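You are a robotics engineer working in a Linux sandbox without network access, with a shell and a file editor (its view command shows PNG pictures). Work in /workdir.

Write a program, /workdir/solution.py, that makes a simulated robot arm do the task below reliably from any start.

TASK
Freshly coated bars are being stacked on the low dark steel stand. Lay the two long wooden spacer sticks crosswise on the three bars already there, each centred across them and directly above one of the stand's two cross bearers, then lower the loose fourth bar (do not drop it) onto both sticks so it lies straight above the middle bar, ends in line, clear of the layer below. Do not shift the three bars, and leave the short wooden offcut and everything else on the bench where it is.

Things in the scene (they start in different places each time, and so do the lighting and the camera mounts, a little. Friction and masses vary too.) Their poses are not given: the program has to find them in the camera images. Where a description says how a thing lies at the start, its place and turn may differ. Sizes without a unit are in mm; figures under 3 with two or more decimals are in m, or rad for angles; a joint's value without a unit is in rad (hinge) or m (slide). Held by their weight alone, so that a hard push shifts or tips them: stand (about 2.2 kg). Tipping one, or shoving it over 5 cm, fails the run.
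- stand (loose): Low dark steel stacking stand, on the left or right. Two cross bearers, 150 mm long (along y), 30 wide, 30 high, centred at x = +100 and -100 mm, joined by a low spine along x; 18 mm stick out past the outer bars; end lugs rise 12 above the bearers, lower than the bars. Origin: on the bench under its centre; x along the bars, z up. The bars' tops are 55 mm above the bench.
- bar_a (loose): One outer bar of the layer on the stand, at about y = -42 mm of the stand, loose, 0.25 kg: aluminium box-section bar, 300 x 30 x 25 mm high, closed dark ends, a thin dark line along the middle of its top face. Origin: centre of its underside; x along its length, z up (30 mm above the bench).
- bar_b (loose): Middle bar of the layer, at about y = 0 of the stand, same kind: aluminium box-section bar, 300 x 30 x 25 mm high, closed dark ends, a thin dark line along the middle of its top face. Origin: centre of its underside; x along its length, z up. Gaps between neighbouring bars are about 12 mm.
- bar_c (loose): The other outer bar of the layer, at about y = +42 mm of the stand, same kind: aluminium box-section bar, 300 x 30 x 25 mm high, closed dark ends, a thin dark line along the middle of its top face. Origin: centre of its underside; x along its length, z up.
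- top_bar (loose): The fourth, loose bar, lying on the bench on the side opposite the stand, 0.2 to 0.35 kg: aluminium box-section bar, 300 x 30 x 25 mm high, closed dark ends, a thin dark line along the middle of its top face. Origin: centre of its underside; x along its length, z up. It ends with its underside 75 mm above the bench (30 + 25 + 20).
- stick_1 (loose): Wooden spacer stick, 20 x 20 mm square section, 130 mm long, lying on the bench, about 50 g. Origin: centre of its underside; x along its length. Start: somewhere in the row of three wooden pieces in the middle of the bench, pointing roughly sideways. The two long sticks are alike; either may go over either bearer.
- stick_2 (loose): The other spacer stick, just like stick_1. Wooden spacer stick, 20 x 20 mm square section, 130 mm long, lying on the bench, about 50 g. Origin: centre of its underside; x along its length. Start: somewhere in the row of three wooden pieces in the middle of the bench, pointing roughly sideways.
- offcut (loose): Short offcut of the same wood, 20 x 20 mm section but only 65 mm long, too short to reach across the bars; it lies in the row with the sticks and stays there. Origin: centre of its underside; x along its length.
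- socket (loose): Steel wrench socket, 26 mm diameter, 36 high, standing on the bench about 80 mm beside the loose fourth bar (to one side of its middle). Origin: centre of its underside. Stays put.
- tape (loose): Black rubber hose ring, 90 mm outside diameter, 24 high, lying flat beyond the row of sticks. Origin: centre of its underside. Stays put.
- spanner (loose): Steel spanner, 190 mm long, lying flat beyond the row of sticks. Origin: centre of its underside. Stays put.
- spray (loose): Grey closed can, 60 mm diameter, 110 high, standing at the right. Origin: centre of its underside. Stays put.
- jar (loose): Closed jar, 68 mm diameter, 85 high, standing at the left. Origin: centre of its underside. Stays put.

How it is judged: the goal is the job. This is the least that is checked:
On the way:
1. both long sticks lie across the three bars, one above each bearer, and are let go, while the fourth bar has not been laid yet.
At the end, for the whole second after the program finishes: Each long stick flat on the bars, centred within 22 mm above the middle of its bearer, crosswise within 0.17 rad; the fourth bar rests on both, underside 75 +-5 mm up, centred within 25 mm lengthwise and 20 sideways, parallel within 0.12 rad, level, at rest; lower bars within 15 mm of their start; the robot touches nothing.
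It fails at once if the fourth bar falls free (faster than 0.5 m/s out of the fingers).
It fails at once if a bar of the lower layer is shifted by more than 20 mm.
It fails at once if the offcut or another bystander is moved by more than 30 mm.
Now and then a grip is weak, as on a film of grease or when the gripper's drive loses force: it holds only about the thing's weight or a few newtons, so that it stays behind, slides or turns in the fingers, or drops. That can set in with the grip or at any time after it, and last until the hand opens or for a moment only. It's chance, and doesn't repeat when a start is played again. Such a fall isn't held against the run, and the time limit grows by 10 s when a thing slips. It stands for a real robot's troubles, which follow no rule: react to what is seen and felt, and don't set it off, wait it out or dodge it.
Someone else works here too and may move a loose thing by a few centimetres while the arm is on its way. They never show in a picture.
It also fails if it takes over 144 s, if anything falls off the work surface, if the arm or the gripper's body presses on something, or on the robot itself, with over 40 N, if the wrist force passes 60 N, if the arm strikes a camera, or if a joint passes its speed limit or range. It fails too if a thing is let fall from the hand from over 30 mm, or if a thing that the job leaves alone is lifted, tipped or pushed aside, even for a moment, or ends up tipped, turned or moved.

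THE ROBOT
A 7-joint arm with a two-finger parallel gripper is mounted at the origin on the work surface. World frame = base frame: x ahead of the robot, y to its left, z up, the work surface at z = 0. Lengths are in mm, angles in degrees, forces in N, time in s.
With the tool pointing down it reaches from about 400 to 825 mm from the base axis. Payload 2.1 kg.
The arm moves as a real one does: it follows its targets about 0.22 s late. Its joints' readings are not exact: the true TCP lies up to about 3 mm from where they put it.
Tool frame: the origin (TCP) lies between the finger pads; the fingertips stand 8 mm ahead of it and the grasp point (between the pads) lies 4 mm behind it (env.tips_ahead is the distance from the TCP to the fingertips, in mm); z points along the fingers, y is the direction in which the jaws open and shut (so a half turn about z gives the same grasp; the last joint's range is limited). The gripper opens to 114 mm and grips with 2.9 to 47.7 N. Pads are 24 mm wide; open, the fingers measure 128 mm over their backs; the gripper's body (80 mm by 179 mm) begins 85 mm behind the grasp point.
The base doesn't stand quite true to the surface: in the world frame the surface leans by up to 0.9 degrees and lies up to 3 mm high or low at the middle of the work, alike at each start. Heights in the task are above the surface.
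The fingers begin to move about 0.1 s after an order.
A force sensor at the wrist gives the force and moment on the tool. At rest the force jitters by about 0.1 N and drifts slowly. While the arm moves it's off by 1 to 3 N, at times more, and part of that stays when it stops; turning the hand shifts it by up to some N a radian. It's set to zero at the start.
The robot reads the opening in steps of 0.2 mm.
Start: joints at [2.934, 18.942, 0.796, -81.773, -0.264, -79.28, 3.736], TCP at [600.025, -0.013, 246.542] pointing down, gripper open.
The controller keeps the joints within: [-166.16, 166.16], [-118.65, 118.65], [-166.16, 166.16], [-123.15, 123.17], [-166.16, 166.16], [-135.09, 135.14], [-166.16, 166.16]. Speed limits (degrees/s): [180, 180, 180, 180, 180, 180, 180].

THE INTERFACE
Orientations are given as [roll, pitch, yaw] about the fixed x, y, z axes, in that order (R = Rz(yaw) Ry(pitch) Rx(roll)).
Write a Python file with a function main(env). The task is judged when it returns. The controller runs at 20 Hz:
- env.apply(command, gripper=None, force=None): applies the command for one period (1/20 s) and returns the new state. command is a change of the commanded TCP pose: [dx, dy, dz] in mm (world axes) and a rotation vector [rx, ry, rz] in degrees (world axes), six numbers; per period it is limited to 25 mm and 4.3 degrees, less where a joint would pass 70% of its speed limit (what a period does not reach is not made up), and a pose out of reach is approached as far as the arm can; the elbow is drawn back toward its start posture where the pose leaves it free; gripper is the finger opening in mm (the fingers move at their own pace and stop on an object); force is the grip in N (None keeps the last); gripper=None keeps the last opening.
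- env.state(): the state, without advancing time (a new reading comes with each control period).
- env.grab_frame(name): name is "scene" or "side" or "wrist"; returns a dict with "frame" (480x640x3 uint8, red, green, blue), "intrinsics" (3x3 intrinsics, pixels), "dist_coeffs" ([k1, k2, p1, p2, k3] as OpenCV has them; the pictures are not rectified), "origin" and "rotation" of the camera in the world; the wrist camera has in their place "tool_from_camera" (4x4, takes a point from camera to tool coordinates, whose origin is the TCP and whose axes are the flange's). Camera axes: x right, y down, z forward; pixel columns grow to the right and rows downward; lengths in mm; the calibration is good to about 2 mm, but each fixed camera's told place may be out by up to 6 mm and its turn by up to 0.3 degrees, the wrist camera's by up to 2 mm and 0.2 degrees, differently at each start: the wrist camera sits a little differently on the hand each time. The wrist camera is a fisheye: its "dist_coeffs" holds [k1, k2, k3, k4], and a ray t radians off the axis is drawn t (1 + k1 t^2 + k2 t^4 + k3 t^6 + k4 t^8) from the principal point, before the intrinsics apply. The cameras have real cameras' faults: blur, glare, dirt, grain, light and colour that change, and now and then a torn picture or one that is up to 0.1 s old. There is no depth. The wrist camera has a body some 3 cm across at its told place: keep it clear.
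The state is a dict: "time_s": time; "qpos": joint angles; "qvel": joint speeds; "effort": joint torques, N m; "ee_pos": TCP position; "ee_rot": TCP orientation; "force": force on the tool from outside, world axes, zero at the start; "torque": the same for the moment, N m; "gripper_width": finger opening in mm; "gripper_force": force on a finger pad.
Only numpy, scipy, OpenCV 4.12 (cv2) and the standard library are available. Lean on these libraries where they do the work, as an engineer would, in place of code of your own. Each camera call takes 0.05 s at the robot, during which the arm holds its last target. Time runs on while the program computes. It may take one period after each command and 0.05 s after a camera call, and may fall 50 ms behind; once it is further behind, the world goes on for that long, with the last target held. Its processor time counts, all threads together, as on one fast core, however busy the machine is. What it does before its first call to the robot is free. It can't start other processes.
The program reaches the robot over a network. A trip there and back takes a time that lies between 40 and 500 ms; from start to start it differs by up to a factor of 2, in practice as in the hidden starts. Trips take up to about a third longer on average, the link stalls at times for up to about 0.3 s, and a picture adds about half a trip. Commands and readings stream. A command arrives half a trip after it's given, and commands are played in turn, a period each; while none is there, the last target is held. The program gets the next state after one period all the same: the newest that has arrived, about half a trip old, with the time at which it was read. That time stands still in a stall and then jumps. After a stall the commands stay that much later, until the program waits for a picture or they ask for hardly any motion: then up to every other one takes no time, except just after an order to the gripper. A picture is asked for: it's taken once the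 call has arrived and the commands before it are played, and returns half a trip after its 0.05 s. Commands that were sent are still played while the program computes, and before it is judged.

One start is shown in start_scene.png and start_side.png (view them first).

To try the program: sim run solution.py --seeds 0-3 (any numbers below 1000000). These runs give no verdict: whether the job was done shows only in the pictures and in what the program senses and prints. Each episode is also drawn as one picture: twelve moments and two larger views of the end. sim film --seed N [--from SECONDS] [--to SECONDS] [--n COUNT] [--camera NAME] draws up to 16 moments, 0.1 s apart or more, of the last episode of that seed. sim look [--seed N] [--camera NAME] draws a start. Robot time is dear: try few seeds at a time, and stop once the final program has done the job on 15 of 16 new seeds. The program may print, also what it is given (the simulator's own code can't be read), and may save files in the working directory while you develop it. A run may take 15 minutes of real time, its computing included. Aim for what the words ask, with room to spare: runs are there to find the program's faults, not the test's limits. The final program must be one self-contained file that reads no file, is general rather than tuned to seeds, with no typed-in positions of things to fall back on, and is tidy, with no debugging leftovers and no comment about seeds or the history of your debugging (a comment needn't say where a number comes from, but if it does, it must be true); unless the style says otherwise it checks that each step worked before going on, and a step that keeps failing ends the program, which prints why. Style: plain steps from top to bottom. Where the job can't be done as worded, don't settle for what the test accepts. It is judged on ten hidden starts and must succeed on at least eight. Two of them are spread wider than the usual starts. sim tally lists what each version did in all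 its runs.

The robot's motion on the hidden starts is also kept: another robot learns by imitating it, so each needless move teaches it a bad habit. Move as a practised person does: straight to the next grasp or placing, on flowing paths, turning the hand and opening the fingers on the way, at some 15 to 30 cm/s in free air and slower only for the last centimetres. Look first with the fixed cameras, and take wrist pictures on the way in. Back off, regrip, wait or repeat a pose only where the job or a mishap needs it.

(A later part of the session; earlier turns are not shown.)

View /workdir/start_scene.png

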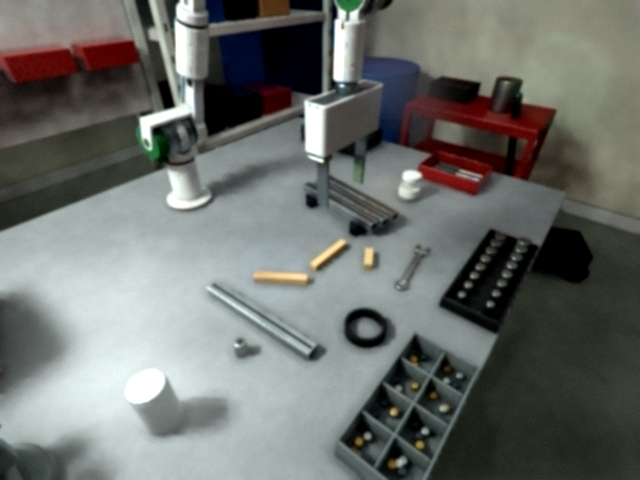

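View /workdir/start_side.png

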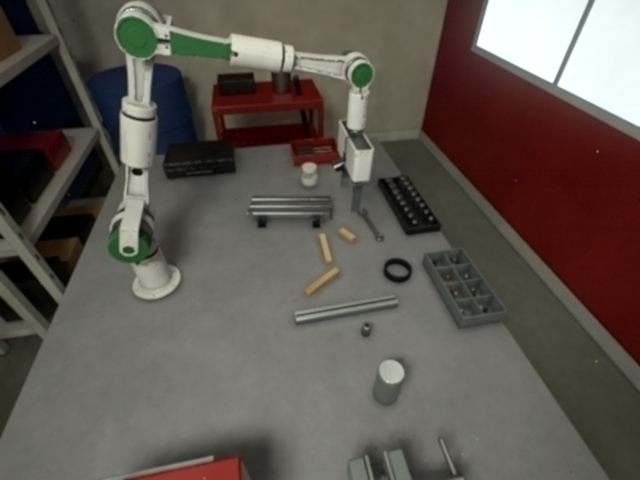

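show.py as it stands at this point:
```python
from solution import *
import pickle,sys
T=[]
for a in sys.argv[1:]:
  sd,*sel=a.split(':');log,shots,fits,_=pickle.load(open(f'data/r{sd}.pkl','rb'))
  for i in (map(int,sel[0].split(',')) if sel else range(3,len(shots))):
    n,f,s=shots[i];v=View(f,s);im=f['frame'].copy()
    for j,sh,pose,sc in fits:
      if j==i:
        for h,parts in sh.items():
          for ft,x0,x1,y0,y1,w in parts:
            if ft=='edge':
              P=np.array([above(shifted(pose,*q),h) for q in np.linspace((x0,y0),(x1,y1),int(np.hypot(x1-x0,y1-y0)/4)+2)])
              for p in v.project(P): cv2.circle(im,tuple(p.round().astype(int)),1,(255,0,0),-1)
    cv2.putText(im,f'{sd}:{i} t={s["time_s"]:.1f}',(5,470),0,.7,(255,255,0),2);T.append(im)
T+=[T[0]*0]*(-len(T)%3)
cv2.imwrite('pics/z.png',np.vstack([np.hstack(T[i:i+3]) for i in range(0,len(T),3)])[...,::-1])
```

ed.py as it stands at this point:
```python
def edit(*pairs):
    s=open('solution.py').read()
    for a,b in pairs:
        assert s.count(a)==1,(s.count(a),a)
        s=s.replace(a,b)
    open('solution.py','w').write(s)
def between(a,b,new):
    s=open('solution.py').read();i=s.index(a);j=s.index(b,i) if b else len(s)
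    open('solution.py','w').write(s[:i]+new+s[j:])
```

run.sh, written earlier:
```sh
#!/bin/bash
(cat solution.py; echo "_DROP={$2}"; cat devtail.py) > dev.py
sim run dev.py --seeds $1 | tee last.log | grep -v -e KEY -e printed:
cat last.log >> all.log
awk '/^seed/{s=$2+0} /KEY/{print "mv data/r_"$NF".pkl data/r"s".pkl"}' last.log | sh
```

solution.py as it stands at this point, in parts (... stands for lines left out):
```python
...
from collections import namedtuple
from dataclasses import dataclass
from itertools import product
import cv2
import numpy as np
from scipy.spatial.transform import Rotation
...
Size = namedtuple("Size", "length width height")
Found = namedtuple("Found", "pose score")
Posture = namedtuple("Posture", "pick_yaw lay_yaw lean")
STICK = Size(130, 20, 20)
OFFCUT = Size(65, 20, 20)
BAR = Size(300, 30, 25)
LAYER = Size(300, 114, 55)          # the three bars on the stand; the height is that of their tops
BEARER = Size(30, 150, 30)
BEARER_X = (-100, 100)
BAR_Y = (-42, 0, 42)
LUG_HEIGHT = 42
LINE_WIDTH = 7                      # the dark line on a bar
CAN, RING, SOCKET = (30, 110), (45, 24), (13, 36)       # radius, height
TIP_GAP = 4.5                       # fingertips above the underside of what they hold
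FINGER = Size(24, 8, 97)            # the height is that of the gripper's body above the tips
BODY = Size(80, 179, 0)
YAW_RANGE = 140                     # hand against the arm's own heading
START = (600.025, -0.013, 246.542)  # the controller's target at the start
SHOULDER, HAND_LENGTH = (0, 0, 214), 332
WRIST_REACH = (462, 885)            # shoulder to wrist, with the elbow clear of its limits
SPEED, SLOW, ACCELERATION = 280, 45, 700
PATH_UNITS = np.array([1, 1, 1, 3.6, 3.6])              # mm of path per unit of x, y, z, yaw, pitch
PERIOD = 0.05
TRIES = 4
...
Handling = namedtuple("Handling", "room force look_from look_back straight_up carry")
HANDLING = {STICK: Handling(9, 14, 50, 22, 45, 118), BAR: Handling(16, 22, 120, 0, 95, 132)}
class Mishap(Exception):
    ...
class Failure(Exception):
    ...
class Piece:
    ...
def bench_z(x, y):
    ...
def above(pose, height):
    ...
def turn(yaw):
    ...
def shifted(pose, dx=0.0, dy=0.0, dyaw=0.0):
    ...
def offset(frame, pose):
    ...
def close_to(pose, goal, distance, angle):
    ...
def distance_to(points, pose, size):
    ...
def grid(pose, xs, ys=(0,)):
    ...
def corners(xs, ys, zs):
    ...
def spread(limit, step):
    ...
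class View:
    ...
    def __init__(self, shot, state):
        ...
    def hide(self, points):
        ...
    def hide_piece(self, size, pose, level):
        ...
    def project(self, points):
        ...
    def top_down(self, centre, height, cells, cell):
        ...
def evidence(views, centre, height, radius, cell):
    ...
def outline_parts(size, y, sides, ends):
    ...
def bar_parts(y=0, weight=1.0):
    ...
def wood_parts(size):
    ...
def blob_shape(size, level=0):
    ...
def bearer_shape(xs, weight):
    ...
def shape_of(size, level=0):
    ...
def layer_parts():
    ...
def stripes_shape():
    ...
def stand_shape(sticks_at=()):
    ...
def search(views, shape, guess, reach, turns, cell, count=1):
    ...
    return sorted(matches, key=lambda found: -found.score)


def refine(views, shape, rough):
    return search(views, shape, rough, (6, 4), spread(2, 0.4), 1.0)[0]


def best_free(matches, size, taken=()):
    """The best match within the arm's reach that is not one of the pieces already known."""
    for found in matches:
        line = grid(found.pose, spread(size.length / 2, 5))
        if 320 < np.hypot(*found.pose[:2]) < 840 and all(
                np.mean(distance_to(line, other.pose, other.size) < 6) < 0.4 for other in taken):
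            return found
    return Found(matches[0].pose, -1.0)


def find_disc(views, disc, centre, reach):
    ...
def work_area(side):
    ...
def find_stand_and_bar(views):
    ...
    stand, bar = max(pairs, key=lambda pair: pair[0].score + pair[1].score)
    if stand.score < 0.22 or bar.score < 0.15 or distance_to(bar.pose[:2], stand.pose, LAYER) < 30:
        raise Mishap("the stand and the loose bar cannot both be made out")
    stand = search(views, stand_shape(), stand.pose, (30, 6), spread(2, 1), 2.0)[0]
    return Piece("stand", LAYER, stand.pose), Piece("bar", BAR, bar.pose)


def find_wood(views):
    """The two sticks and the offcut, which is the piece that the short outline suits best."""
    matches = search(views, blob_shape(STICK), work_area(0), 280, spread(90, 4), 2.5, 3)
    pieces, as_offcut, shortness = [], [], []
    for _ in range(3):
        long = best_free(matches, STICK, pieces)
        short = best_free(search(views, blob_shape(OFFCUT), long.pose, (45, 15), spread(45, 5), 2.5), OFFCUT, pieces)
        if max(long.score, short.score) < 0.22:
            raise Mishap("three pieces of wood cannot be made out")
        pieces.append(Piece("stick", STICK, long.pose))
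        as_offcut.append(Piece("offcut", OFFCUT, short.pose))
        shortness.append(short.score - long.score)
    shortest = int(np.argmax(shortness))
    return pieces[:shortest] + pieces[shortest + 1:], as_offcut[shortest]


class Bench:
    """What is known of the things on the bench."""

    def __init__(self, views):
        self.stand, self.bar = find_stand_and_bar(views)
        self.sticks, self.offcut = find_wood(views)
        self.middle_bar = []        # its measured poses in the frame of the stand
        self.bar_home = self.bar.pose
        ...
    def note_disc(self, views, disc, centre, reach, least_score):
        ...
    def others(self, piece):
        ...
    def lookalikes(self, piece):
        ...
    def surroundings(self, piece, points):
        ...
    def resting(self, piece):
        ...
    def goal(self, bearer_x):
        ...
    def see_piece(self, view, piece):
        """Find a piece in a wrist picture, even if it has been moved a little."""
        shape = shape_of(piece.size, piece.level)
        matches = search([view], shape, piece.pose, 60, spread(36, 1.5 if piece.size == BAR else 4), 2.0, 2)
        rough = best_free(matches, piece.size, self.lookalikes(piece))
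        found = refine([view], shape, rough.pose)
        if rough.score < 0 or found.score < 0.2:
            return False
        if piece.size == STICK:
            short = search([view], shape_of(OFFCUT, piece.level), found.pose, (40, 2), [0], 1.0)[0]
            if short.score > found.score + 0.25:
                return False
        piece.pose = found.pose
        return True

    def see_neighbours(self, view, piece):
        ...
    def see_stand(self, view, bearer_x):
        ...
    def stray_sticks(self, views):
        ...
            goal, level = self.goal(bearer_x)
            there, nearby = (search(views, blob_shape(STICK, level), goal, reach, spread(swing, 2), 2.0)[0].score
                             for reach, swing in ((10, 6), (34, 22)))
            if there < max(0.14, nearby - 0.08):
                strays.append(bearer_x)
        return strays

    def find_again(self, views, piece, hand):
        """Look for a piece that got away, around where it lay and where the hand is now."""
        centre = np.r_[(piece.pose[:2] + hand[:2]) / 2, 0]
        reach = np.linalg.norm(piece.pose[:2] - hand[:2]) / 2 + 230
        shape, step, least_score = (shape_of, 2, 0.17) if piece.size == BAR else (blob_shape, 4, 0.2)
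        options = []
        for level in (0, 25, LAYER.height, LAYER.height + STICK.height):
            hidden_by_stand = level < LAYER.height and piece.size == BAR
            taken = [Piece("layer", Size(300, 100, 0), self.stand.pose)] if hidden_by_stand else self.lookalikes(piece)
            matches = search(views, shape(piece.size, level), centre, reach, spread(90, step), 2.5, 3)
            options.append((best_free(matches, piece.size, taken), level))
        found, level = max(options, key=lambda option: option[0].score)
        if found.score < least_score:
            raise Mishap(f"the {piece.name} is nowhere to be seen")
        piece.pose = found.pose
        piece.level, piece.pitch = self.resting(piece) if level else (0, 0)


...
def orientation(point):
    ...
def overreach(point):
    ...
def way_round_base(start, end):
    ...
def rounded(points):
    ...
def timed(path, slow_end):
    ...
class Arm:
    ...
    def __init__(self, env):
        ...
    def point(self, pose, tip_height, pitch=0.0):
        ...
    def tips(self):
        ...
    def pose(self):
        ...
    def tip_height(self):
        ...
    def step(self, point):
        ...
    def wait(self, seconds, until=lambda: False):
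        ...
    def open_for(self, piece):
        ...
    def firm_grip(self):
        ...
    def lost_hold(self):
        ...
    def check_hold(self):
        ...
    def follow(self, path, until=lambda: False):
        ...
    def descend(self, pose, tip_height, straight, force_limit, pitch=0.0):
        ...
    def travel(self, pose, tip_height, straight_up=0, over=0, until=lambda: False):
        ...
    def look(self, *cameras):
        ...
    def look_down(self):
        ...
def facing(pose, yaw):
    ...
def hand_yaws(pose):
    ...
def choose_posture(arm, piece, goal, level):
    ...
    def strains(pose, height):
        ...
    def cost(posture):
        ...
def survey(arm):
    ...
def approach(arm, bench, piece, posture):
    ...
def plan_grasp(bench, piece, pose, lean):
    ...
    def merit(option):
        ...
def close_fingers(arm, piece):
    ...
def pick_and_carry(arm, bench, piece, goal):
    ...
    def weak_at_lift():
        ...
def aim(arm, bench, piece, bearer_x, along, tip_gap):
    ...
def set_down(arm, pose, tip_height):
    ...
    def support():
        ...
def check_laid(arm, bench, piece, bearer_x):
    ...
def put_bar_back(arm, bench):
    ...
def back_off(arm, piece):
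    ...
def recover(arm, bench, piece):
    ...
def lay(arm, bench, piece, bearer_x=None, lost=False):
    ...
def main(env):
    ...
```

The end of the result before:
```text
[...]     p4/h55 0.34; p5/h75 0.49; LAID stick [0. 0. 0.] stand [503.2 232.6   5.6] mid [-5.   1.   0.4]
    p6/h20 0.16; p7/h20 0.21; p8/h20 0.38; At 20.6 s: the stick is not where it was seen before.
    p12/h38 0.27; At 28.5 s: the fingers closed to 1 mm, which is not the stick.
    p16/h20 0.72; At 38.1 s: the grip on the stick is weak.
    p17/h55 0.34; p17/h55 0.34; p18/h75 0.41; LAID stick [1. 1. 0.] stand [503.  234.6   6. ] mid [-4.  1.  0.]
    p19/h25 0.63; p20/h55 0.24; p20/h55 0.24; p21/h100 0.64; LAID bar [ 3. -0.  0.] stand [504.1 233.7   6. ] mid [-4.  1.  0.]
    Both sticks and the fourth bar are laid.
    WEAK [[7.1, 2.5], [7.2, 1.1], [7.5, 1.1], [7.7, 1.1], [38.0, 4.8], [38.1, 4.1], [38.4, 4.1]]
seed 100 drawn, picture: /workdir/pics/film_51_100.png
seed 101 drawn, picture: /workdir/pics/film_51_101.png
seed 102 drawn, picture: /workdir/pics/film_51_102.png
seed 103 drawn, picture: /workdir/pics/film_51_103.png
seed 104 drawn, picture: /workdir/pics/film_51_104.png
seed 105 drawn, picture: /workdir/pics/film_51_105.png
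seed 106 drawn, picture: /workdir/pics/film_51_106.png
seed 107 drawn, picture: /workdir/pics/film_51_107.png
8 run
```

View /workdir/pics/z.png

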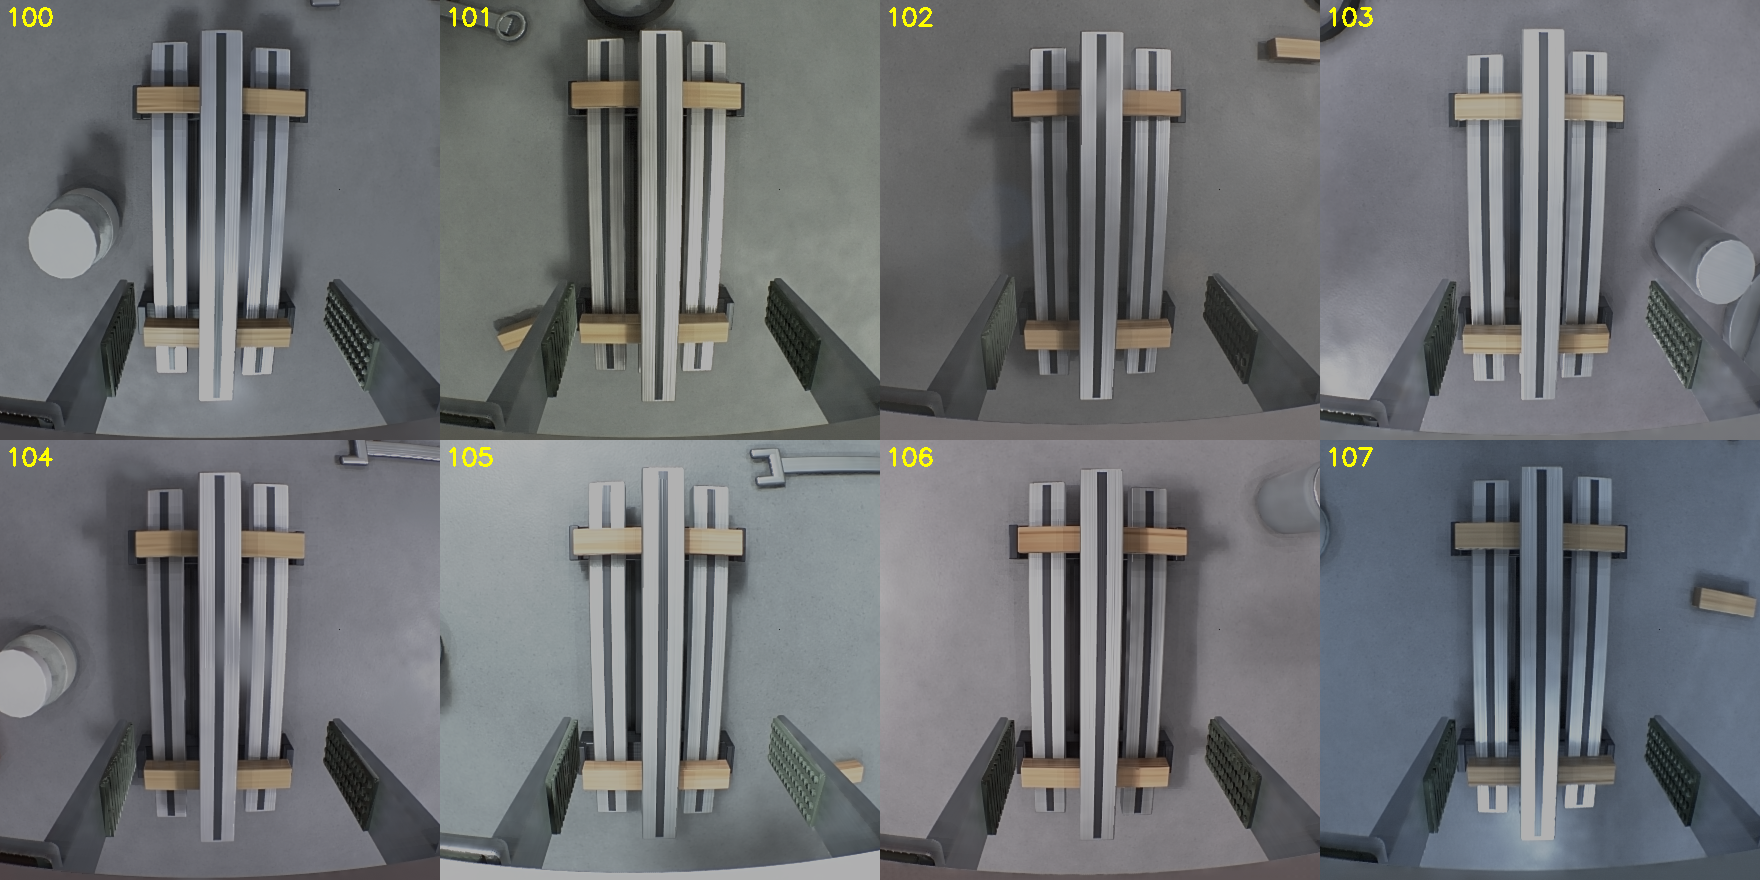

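```bash
cd /workdir; python3 show.py 107:0,1,2,3,6,7,8,9,10,11,12,16; cat > t4.py <<'E'
from solution import *
import pickle
np.set_printoptions(precision=1,suppress=True)
shots=pickle.load(open('data/r107.pkl','rb'))[1]
V=[View(*s[1:]) for s in shots];b=Bench(V[:3]);print(b.sticks,b.offcut)
cv2.imwrite('pics/w.png',np.vstack([np.hstack([V[i].wood*255 for i in I]) for I in((0,1,2),(3,6,8))]).astype('u1'))
E
python3 t4.py
```

View /workdir/pics/z.png

View /workdir/pics/w.png

```text
[Piece(name='stick', size=Size(length=130, width=20, height=20), pose=array([650.7,  -6.9, -86. ]), level=0.0, pitch=0.0), Piece(name='stick', size=Size(length=130, width=20, height=20), pose=array([476.4, 124.2,  82. ]), level=0.0, pitch=0.0)] Piece(name='offcut', size=Size(length=65, width=20, height=20), pose=array([449.7,  77.1,  37. ]), level=0.0, pitch=0.0)
```

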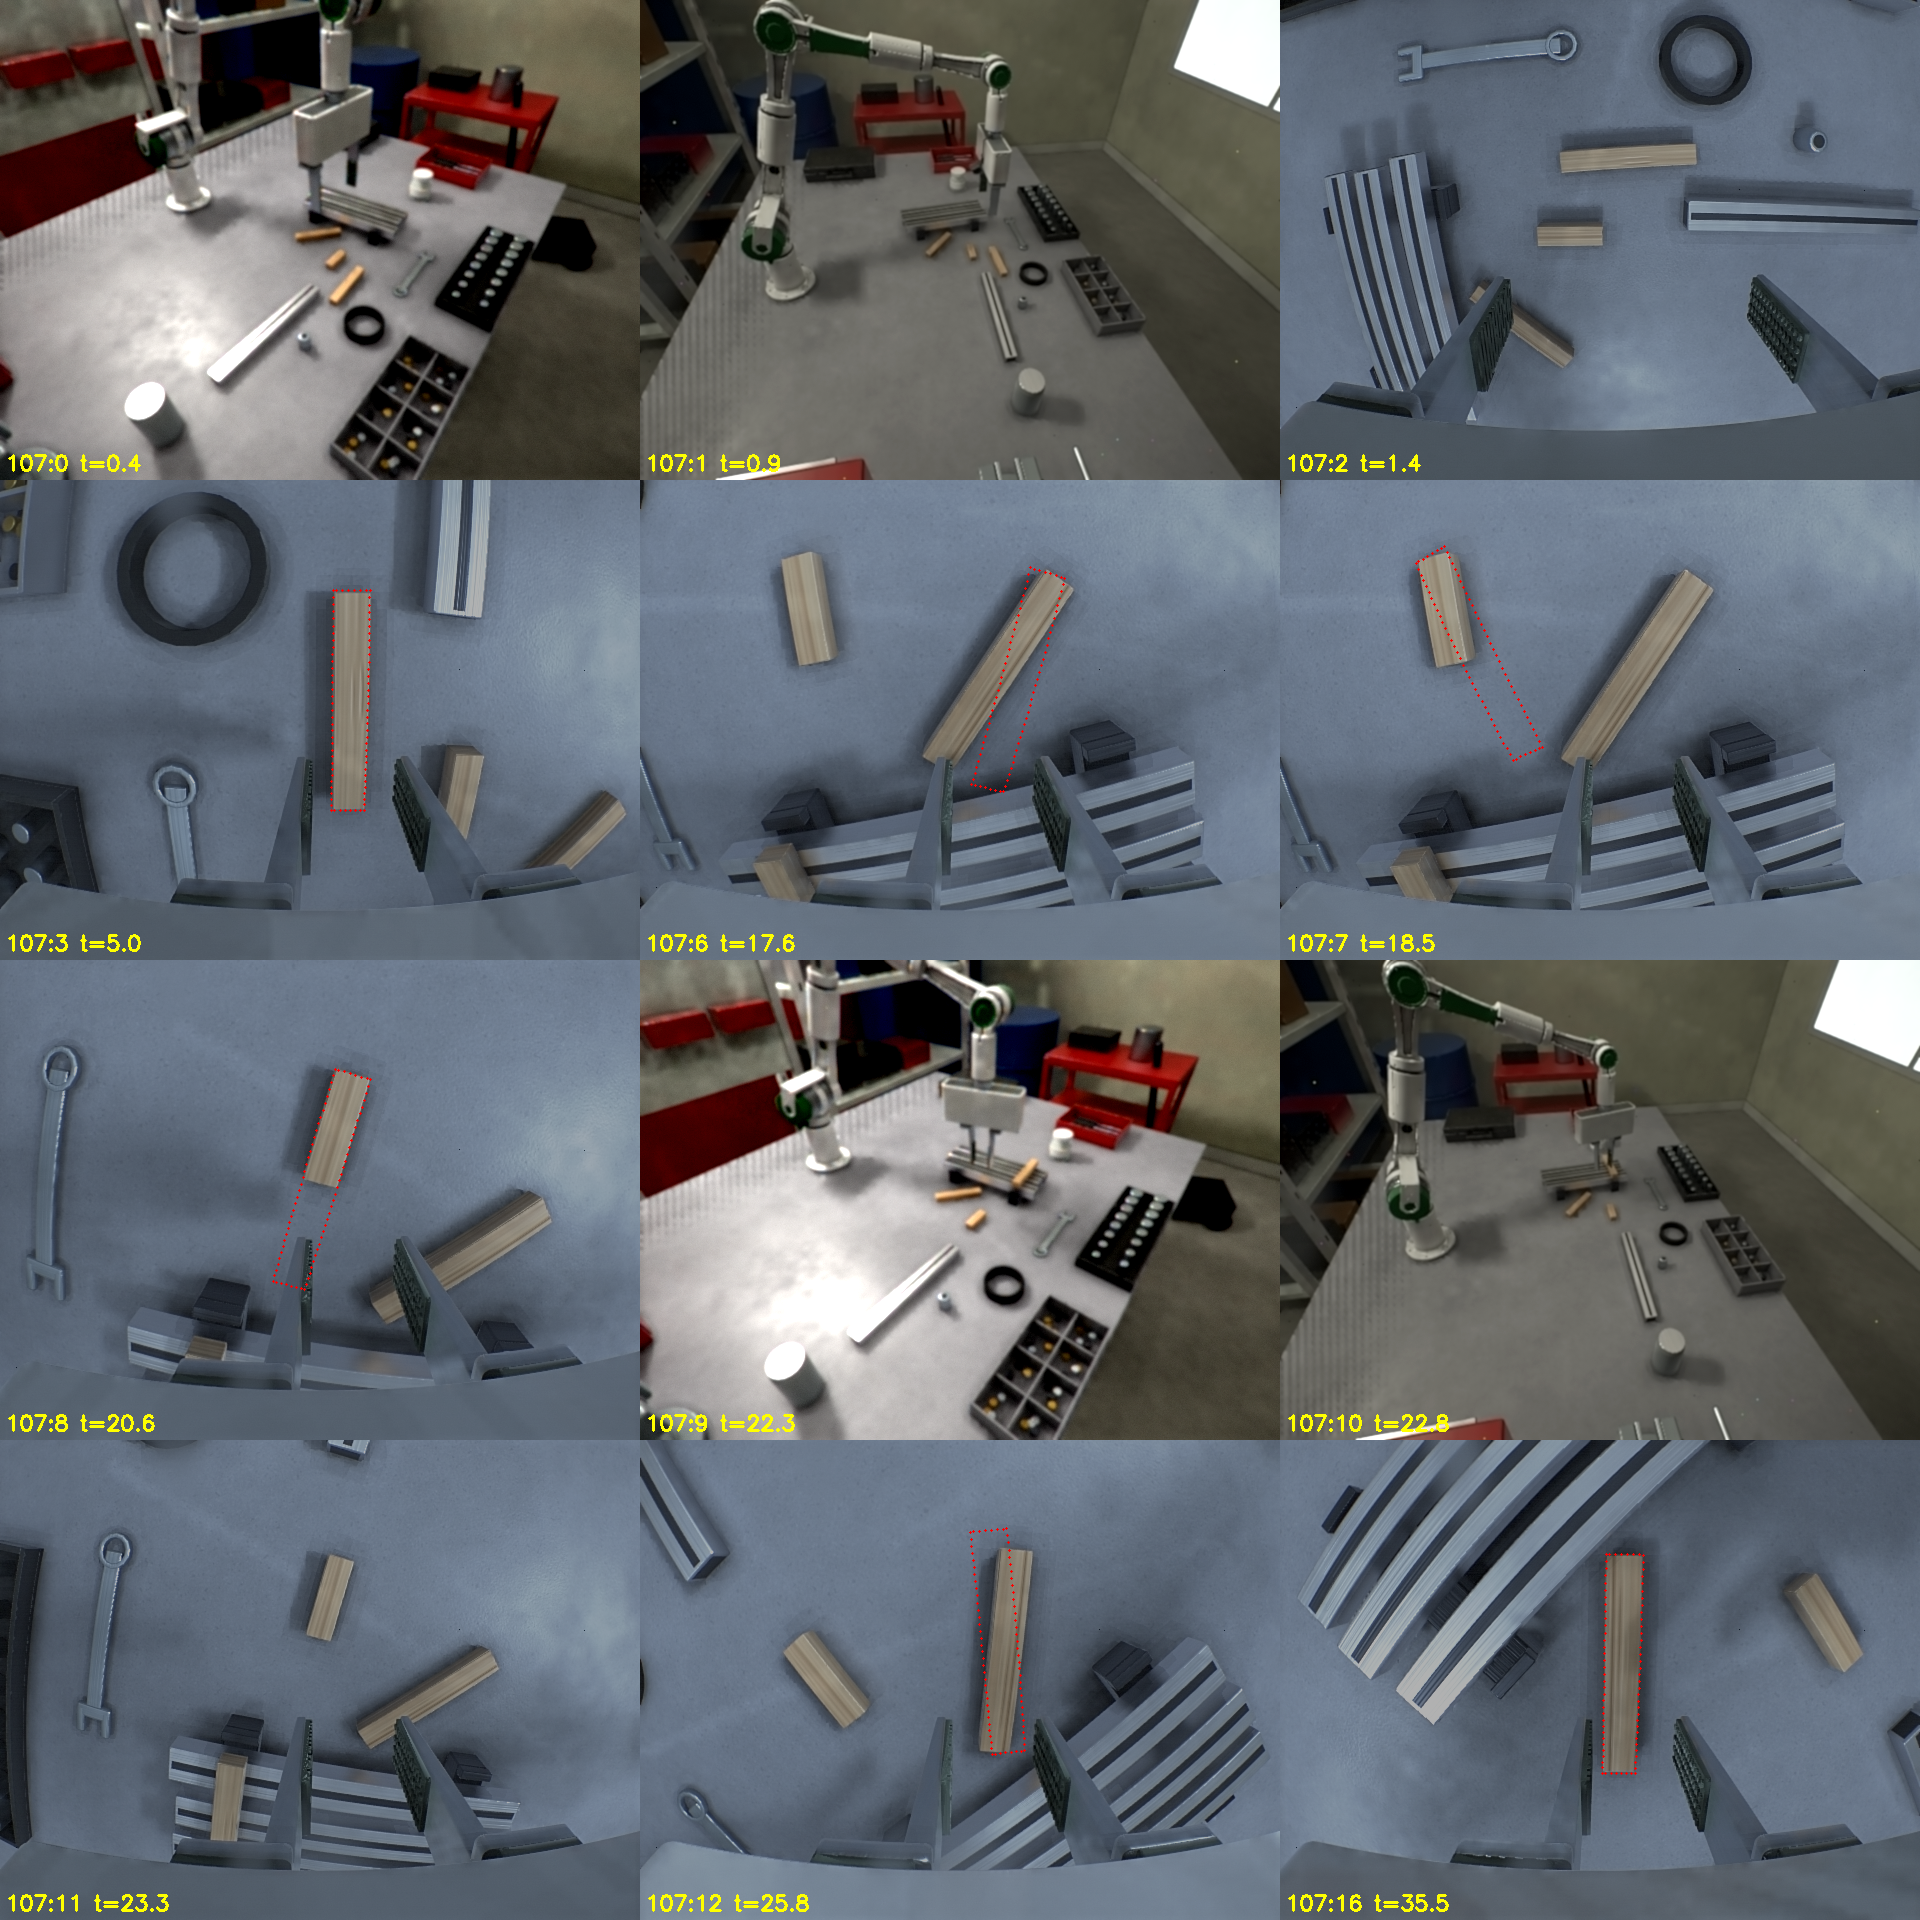

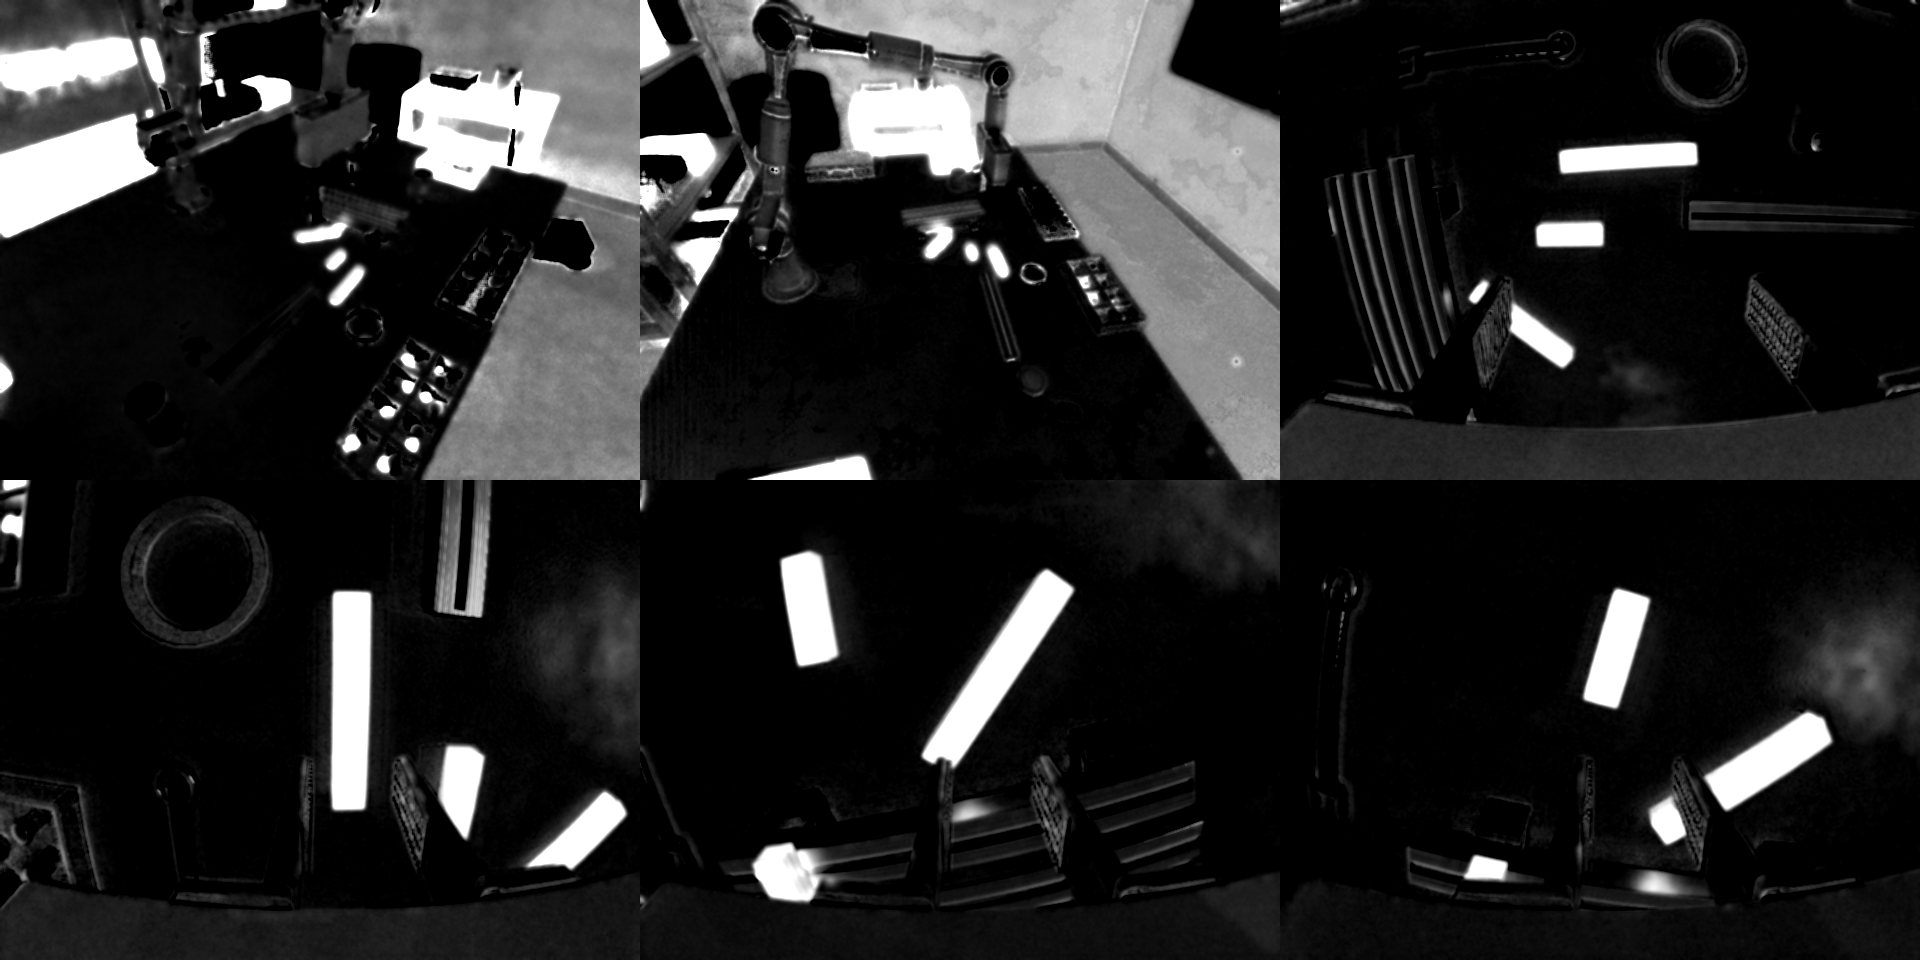

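```bash
cd /workdir; cp solution.py old.py; python3 - <<'E'
from ed import *
between("def find_wood","class Bench",'''def find_wood(views):
    """The two sticks and the offcut: the three separate outlines that together fit best."""
    matches = {size: search(views, blob_shape(size), work_area(0), 280, spread(90, step), 2.5, count)
               for size, step, count in ((STICK, 4, 3), (OFFCUT, 7.5, 6))}
    choices = []
    for order in ((OFFCUT, STICK, STICK), (STICK, OFFCUT, STICK), (STICK, STICK, OFFCUT)):
        pieces, scores = [], []
        for size in order:
            found = best_free(matches[size], size, pieces, overlap=0.18)
            pieces.append(Piece("stick" if size == STICK else "offcut", size, found.pose))
            scores.append(found.score)
        choices.append((scores, sorted(pieces, key=lambda piece: piece.size.length)))
    scores, (offcut, *sticks) = max(choices, key=lambda choice: sum(choice[0]))
    if min(scores) < 0.2:
        raise Mishap("three pieces of wood cannot be made out")
    return sticks, offcut


''')
edit(("def best_free(matches, size, taken=()):","def best_free(matches, size, taken=(), overlap=0.4):"),
("< 6) < 0.4 for","< 6) < overlap for"),
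("found.pose, (40, 2), [0], 1.0)[0]","found.pose, (40, 8), spread(16, 4), 2.0)[0]"),
('''        centre = np.r_[(piece.pose[:2] + hand''','''        if piece.size == STICK:
            self.find_offcut_again(views)
        centre = np.r_[(piece.pose[:2] + hand'''),
("key=lambda option: option[0].score)","key=lambda option: option[0].score - 0.02 * (option[1] > 0))"),
("    def find_again(",'''    def find_offcut_again(self, views):
        there = search(views, blob_shape(OFFCUT), self.offcut.pose, 8, spread(10, 5), 2.5)[0]
        anywhere = best_free(search(views, blob_shape(OFFCUT), work_area(0), 280, spread(90, 7.5), 2.5), OFFCUT)
        if anywhere.score > max(0.5, there.score + 0.05):
            self.offcut.pose = anywhere.pose

    def find_again('''))
E
cat > t4.py <<'E'
from solution import *
import old,pickle,glob
np.set_printoptions(precision=0,suppress=True)
n=0
for f in sorted(glob.glob('data/[sr][0-9]*.pkl')):
    d=pickle.load(open(f,'rb'))
    V=[View(d[n],d['state']) for n in('scene','side','wrist')] if '/s' in f else [View(*s[1:]) for s in d[1][:3]]
    a=find_wood(V);n+=1
    for nm,b in (('old',old.find_wood(V)),('nowrist',find_wood(V[:2])),('noscene',find_wood(V[1:]))):
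      if not(close_to(a[1].pose,b[1].pose,14,25) and all(any(close_to(p.pose,q.pose,14,10) for q in b[0]) for p in a[0])): print(f,nm,[p.pose for p in(*a[0],a[1])],[p.pose for p in(*b[0],b[1])])
print(n)
shots=pickle.load(open('data/r24.pkl','rb'))[1];V=[View(*s[1:]) for s in shots];b=Bench(V[:3])
for j,p,l in((3,[505,80,-66],0),(9,[505,80,-66],0),(11,[524,-216,90],55),(14,[723,-217,90],55)):
    s=min(b.sticks,key=lambda s:s.pose[0]);s.pose=np.array(p,float);s.level=l;print(b.see_piece(V[j],s),s.pose)
E
python3 t4.py; ./run.sh 107; ./run.sh 22 "1:43,4:66"; ./run.sh 6 "1:56,4:58"
```

```text
data/r102.pkl nowrist [array([512., -96., -30.]), array([518.,  51.,  62.]), array([678., -30.,  90.])] [array([505., -97., -14.]), array([514.,  31.,  50.]), array([668., -46., -68.])]
data/r103.pkl nowrist [array([ 444., -100.,  -26.]), array([553., 119., -26.]), array([550., -26.,  75.])] [array([ 442., -104.,  -22.]), array([539., 115., -42.]), array([548., -33.,  52.])]
data/r103.pkl noscene [array([ 444., -100.,  -26.]), array([553., 119., -26.]), array([550., -26.,  75.])] [array([442., -96., -26.]), array([560., 122., -38.]), array([550., -26.,  75.])]
data/r104.pkl nowrist [array([604.,  -5.,  22.]), array([447.,  30., -70.]), array([402., -10., -90.])] [array([616., -19.,  26.]), array([606.,   4.,  18.]), array([459., -16., -52.])]
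data/r107.pkl old [array([651.,  -7., -86.]), array([473., 101.,  42.]), array([572.,  50., -90.])] [array([651.,  -7., -86.]), array([476., 124.,  82.]), array([450.,  77.,  37.])]
data/r11.pkl nowrist [array([ 598., -103.,  -42.]), array([463.,  41.,   2.]), array([414., -40.,  60.])] [array([ 601., -111.,  -34.]), array([471.,  28.,  10.]), array([417., -47.,  52.])]
data/r20.pkl nowrist [array([480.,   4.,  46.]), array([420., 101.,  78.]), array([642., -27., -90.])] [array([480.,  10.,  42.]), array([417., 106.,  70.]), array([638., -47., -68.])]
data/r24.pkl nowrist [array([539.,  93., -66.]), array([705.,  28., -74.]), array([507., -21., -82.])] [array([705.,  25., -70.]), array([542.,  80., -74.]), array([498., -35., -68.])]
data/r25.pkl nowrist [array([551., -34.,  26.]), array([445., -69., -58.]), array([558.,  55., -68.])] [array([573.,  19., -50.]), array([436., -88., -62.]), array([427., -33., -30.])]
data/r3.pkl nowrist [array([584., -84.,   6.]), array([575.,  58.,   2.]), array([525., -19., -82.])] [array([585., -96.,   6.]), array([576.,  40.,   2.]), array([526., -32.,  60.])]
data/r30.pkl nowrist [array([615.,  16.,  58.]), array([469., -61.,  10.]), array([542.,  20., -90.])] [array([620.,  10.,  58.]), array([465., -71.,  -2.]), array([548.,  18.,  90.])]
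data/s1.pkl nowrist [array([ 506., -113.,  -62.]), array([537.,  87., -74.]), array([642.,  22.,  90.])] [array([ 508., -118.,  -62.]), array([545.,  79., -74.]), array([639.,   5., -60.])]
data/s11.pkl nowrist [array([ 598., -103.,  -42.]), array([463.,  41.,   2.]), array([414., -40.,  60.])] [array([ 601., -111.,  -34.]), array([471.,  28.,  10.]), array([417., -47.,  52.])]
data/s14.pkl nowrist [array([ 633., -105.,   30.]), array([571., 126.,  42.]), array([471.,   2., -82.])] [array([ 631., -105.,   22.]), array([569., 132.,  30.]), array([465.,  -9., -60.])]
data/s15.pkl nowrist [array([646.,  94.,  58.]), array([517.,  73.,  82.]), array([651., -33.,  68.])] [array([647.,  93.,  42.]), array([506.,  85.,  78.]), array([648., -32.,  38.])]
data/s20.pkl nowrist [array([480.,   4.,  46.]), array([420., 101.,  78.]), array([642., -27., -90.])] [array([480.,  10.,  42.]), array([417., 106.,  70.]), array([638., -47., -68.])]
data/s21.pkl nowrist [array([580.,  74., -58.]), array([526., -83.,  14.]), array([427.,  16., -82.])] [array([517., -78.,  14.]), array([577.,  76., -54.]), array([416.,  20.,  68.])]
data/s22.pkl nowrist [array([691.,  81.,  30.]), array([530.,  41., -46.]), array([484., -37.,  82.])] [array([688.,  71.,  30.]), array([527.,  30., -38.]), array([473., -46., -68.])]
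data/s23.pkl nowrist [array([597., 101.,   6.]), array([717., -69., -70.]), array([445.,  10., -90.])] [array([715., -67., -66.]), array([591., 113.,   6.]), array([438.,  -1., -60.])]
data/s24.pkl nowrist [array([539.,  93., -66.]), array([705.,  28., -74.]), array([507., -21., -82.])] [array([705.,  25., -70.]), array([542.,  80., -74.]), array([498., -35., -68.])]
data/s25.pkl nowrist [array([551., -34.,  26.]), array([445., -69., -58.]), array([558.,  55., -68.])] [array([573.,  19., -50.]), array([436., -88., -62.]), array([427., -33., -30.])]
data/s26.pkl nowrist [array([574.,  45., -86.]), array([434.,  -9.,  10.]), array([671.,  38.,  75.])] [array([436., -19.,  10.]), array([582.,  40.,  90.]), array([667.,  26., -75.])]
data/s28.pkl nowrist [array([564., -33.,   2.]), array([581., 120., -22.]), array([517.,  42.,  60.])] [array([557., -24.,   6.]), array([577., 127., -18.]), array([512.,  45.,  30.])]
data/s3.pkl nowrist [array([584., -84.,   6.]), array([575.,  58.,   2.]), array([525., -19., -82.])] [array([585., -96.,   6.]), array([576.,  40.,   2.]), array([526., -32.,  60.])]
data/s30.pkl nowrist [array([615.,  16.,  58.]), array([469., -61.,  10.]), array([542.,  20., -90.])] [array([620.,  10.,  58.]), array([465., -71.,  -2.]), array([548.,  18.,  90.])]
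data/s31.pkl nowrist [array([710.,  56.,  34.]), array([595., -16., -38.]), array([438.,   5., -82.])] [array([705.,  60.,  22.]), array([591., -23., -34.]), array([439.,  -3.,  82.])]
data/s4.pkl nowrist [array([ 489., -100.,   -6.]), array([600.,  74., -46.]), array([456.,   5., -82.])] [array([ 486., -105.,   -2.]), array([591.,  77., -30.]), array([455.,  -0., -90.])]
data/s7.pkl nowrist [array([694., -85.,  66.]), array([520., -24.,  62.]), array([601., -42.,  52.])] [array([682., -80.,  66.]), array([509.,  -8.,  54.]), array([607., -33., -82.])]
49
True [506.  80. -67.]
True [505.  80. -66.]
True [ 524. -217.   90.]
True [ 723. -217.   91.]
seed 107: ran (37.73 s, 1.58 s of it while the program computed)
  peaks (forces smoothed over 0.04 s; joint_speed as a share of its limit): {'wrist_N': 9.55, 'joint_speed': 0.43}
    p3/h20 0.69; p4/h55 0.34; p5/h75 0.49; LAID stick [1.  0.  0.4] stand [503.2 232.6   5.6] mid [-5.  2.  0.]
    p6/h20 0.71; p7/h55 0.38; p7/h55 0.38; p8/h75 0.49; LAID stick [-1.  1.  0.] stand [502.  234.5   5.6] mid [-3.   1.   0.4]
    p9/h25 0.62; p10/h55 0.24; p10/h55 0.24; p11/h100 0.63; LAID bar [ 3. -0.  0.] stand [504.1 233.7   6. ] mid [-3.   1.   0.4]
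    Both sticks and the fourth bar are laid.
seed 107 drawn, picture: /workdir/pics/film_52_107.png
1 run
seed 22: ran (56.49 s, 4.38 s of it while the program computed)
  peaks (forces smoothed over 0.04 s; joint_speed as a share of its limit): {'wrist_N': 10.66, 'joint_speed': 0.37}
    p3/h20 0.77; At 9.7 s: the stick slipped out of the fingers.
    p8/h20 0.34; p9/h20 0.24; p10/h20 0.24; At 17.3 s: the stick is not where it was seen before.
    p14/h20 0.76; p15/h55 0.43; p16/h75 0.51; LAID stick [-2.   0.   0.4] stand [ 526.8 -239.7    4. ] mid [-3.  0.  0.]
    p17/h20 0.77; p18/h55 0.41; p18/h55 0.41; p19/h75 0.51; LAID stick [ 0.  -1.   0.4] stand [ 526.8 -238.7    4. ] mid [-1. -1.  0.]
    p20/h25 0.60; p21/h55 0.21; p21/h55 0.21; At 48.7 s: the bar slipped out of the fingers.
    p25/h100 0.66; Both sticks and the fourth bar are laid.
seed 22 drawn, picture: /workdir/pics/film_53_22.png
1 run
seed 6: stopped at 77.32 s: the force at the wrist passed 60 N (77.32 s, 5.81 s of it while the program computed)
  peaks (forces smoothed over 0.04 s; joint_speed as a share of its limit): {'wrist_N': 60.4, 'joint_speed': 0.38}
    p3/h20 0.70; At 10.8 s: the stick slipped out of the fingers.
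    p8/h75 0.66; p9/h55 0.29; p10/h75 0.48; LAID stick [-2.  -0.  -0.4] stand [542.4 175.   -2.7] mid [5. 0. 0.]
    p11/h20 0.74; p12/h55 0.27; p12/h55 0.27; p13/h75 0.47; LAID stick [0. 0. 0.] stand [541.4 175.1  -2.3] mid [ 3.  -0.  -0.4]
    p14/h25 0.59; At 44.3 s: the bar slipped out of the fingers.
    p19/h25 0.28; p20/h55 0.16; p20/h55 0.16; p21/h100 0.28; p22/h100 0.27; LAID bar [-16.  -38.3   0.4] stand [540.5 176.1  -2.7] mid [ 3.  -0.  -0.4]
    At 62.2 s: the bar does not lie in its place.
    p26/h97 0.20; At 69.7 s: the fingers closed to 61 mm, which is not the bar.
    p30/h25 0.39; WEAK [[18.4, 0.5], [69.3, 8.4], [69.4, 14.5], [69.5, 14.9], [69.5, 17.6], [69.6, 18.6]]
seed 6 drawn, picture: /workdir/pics/film_54_6.png
1 run
```

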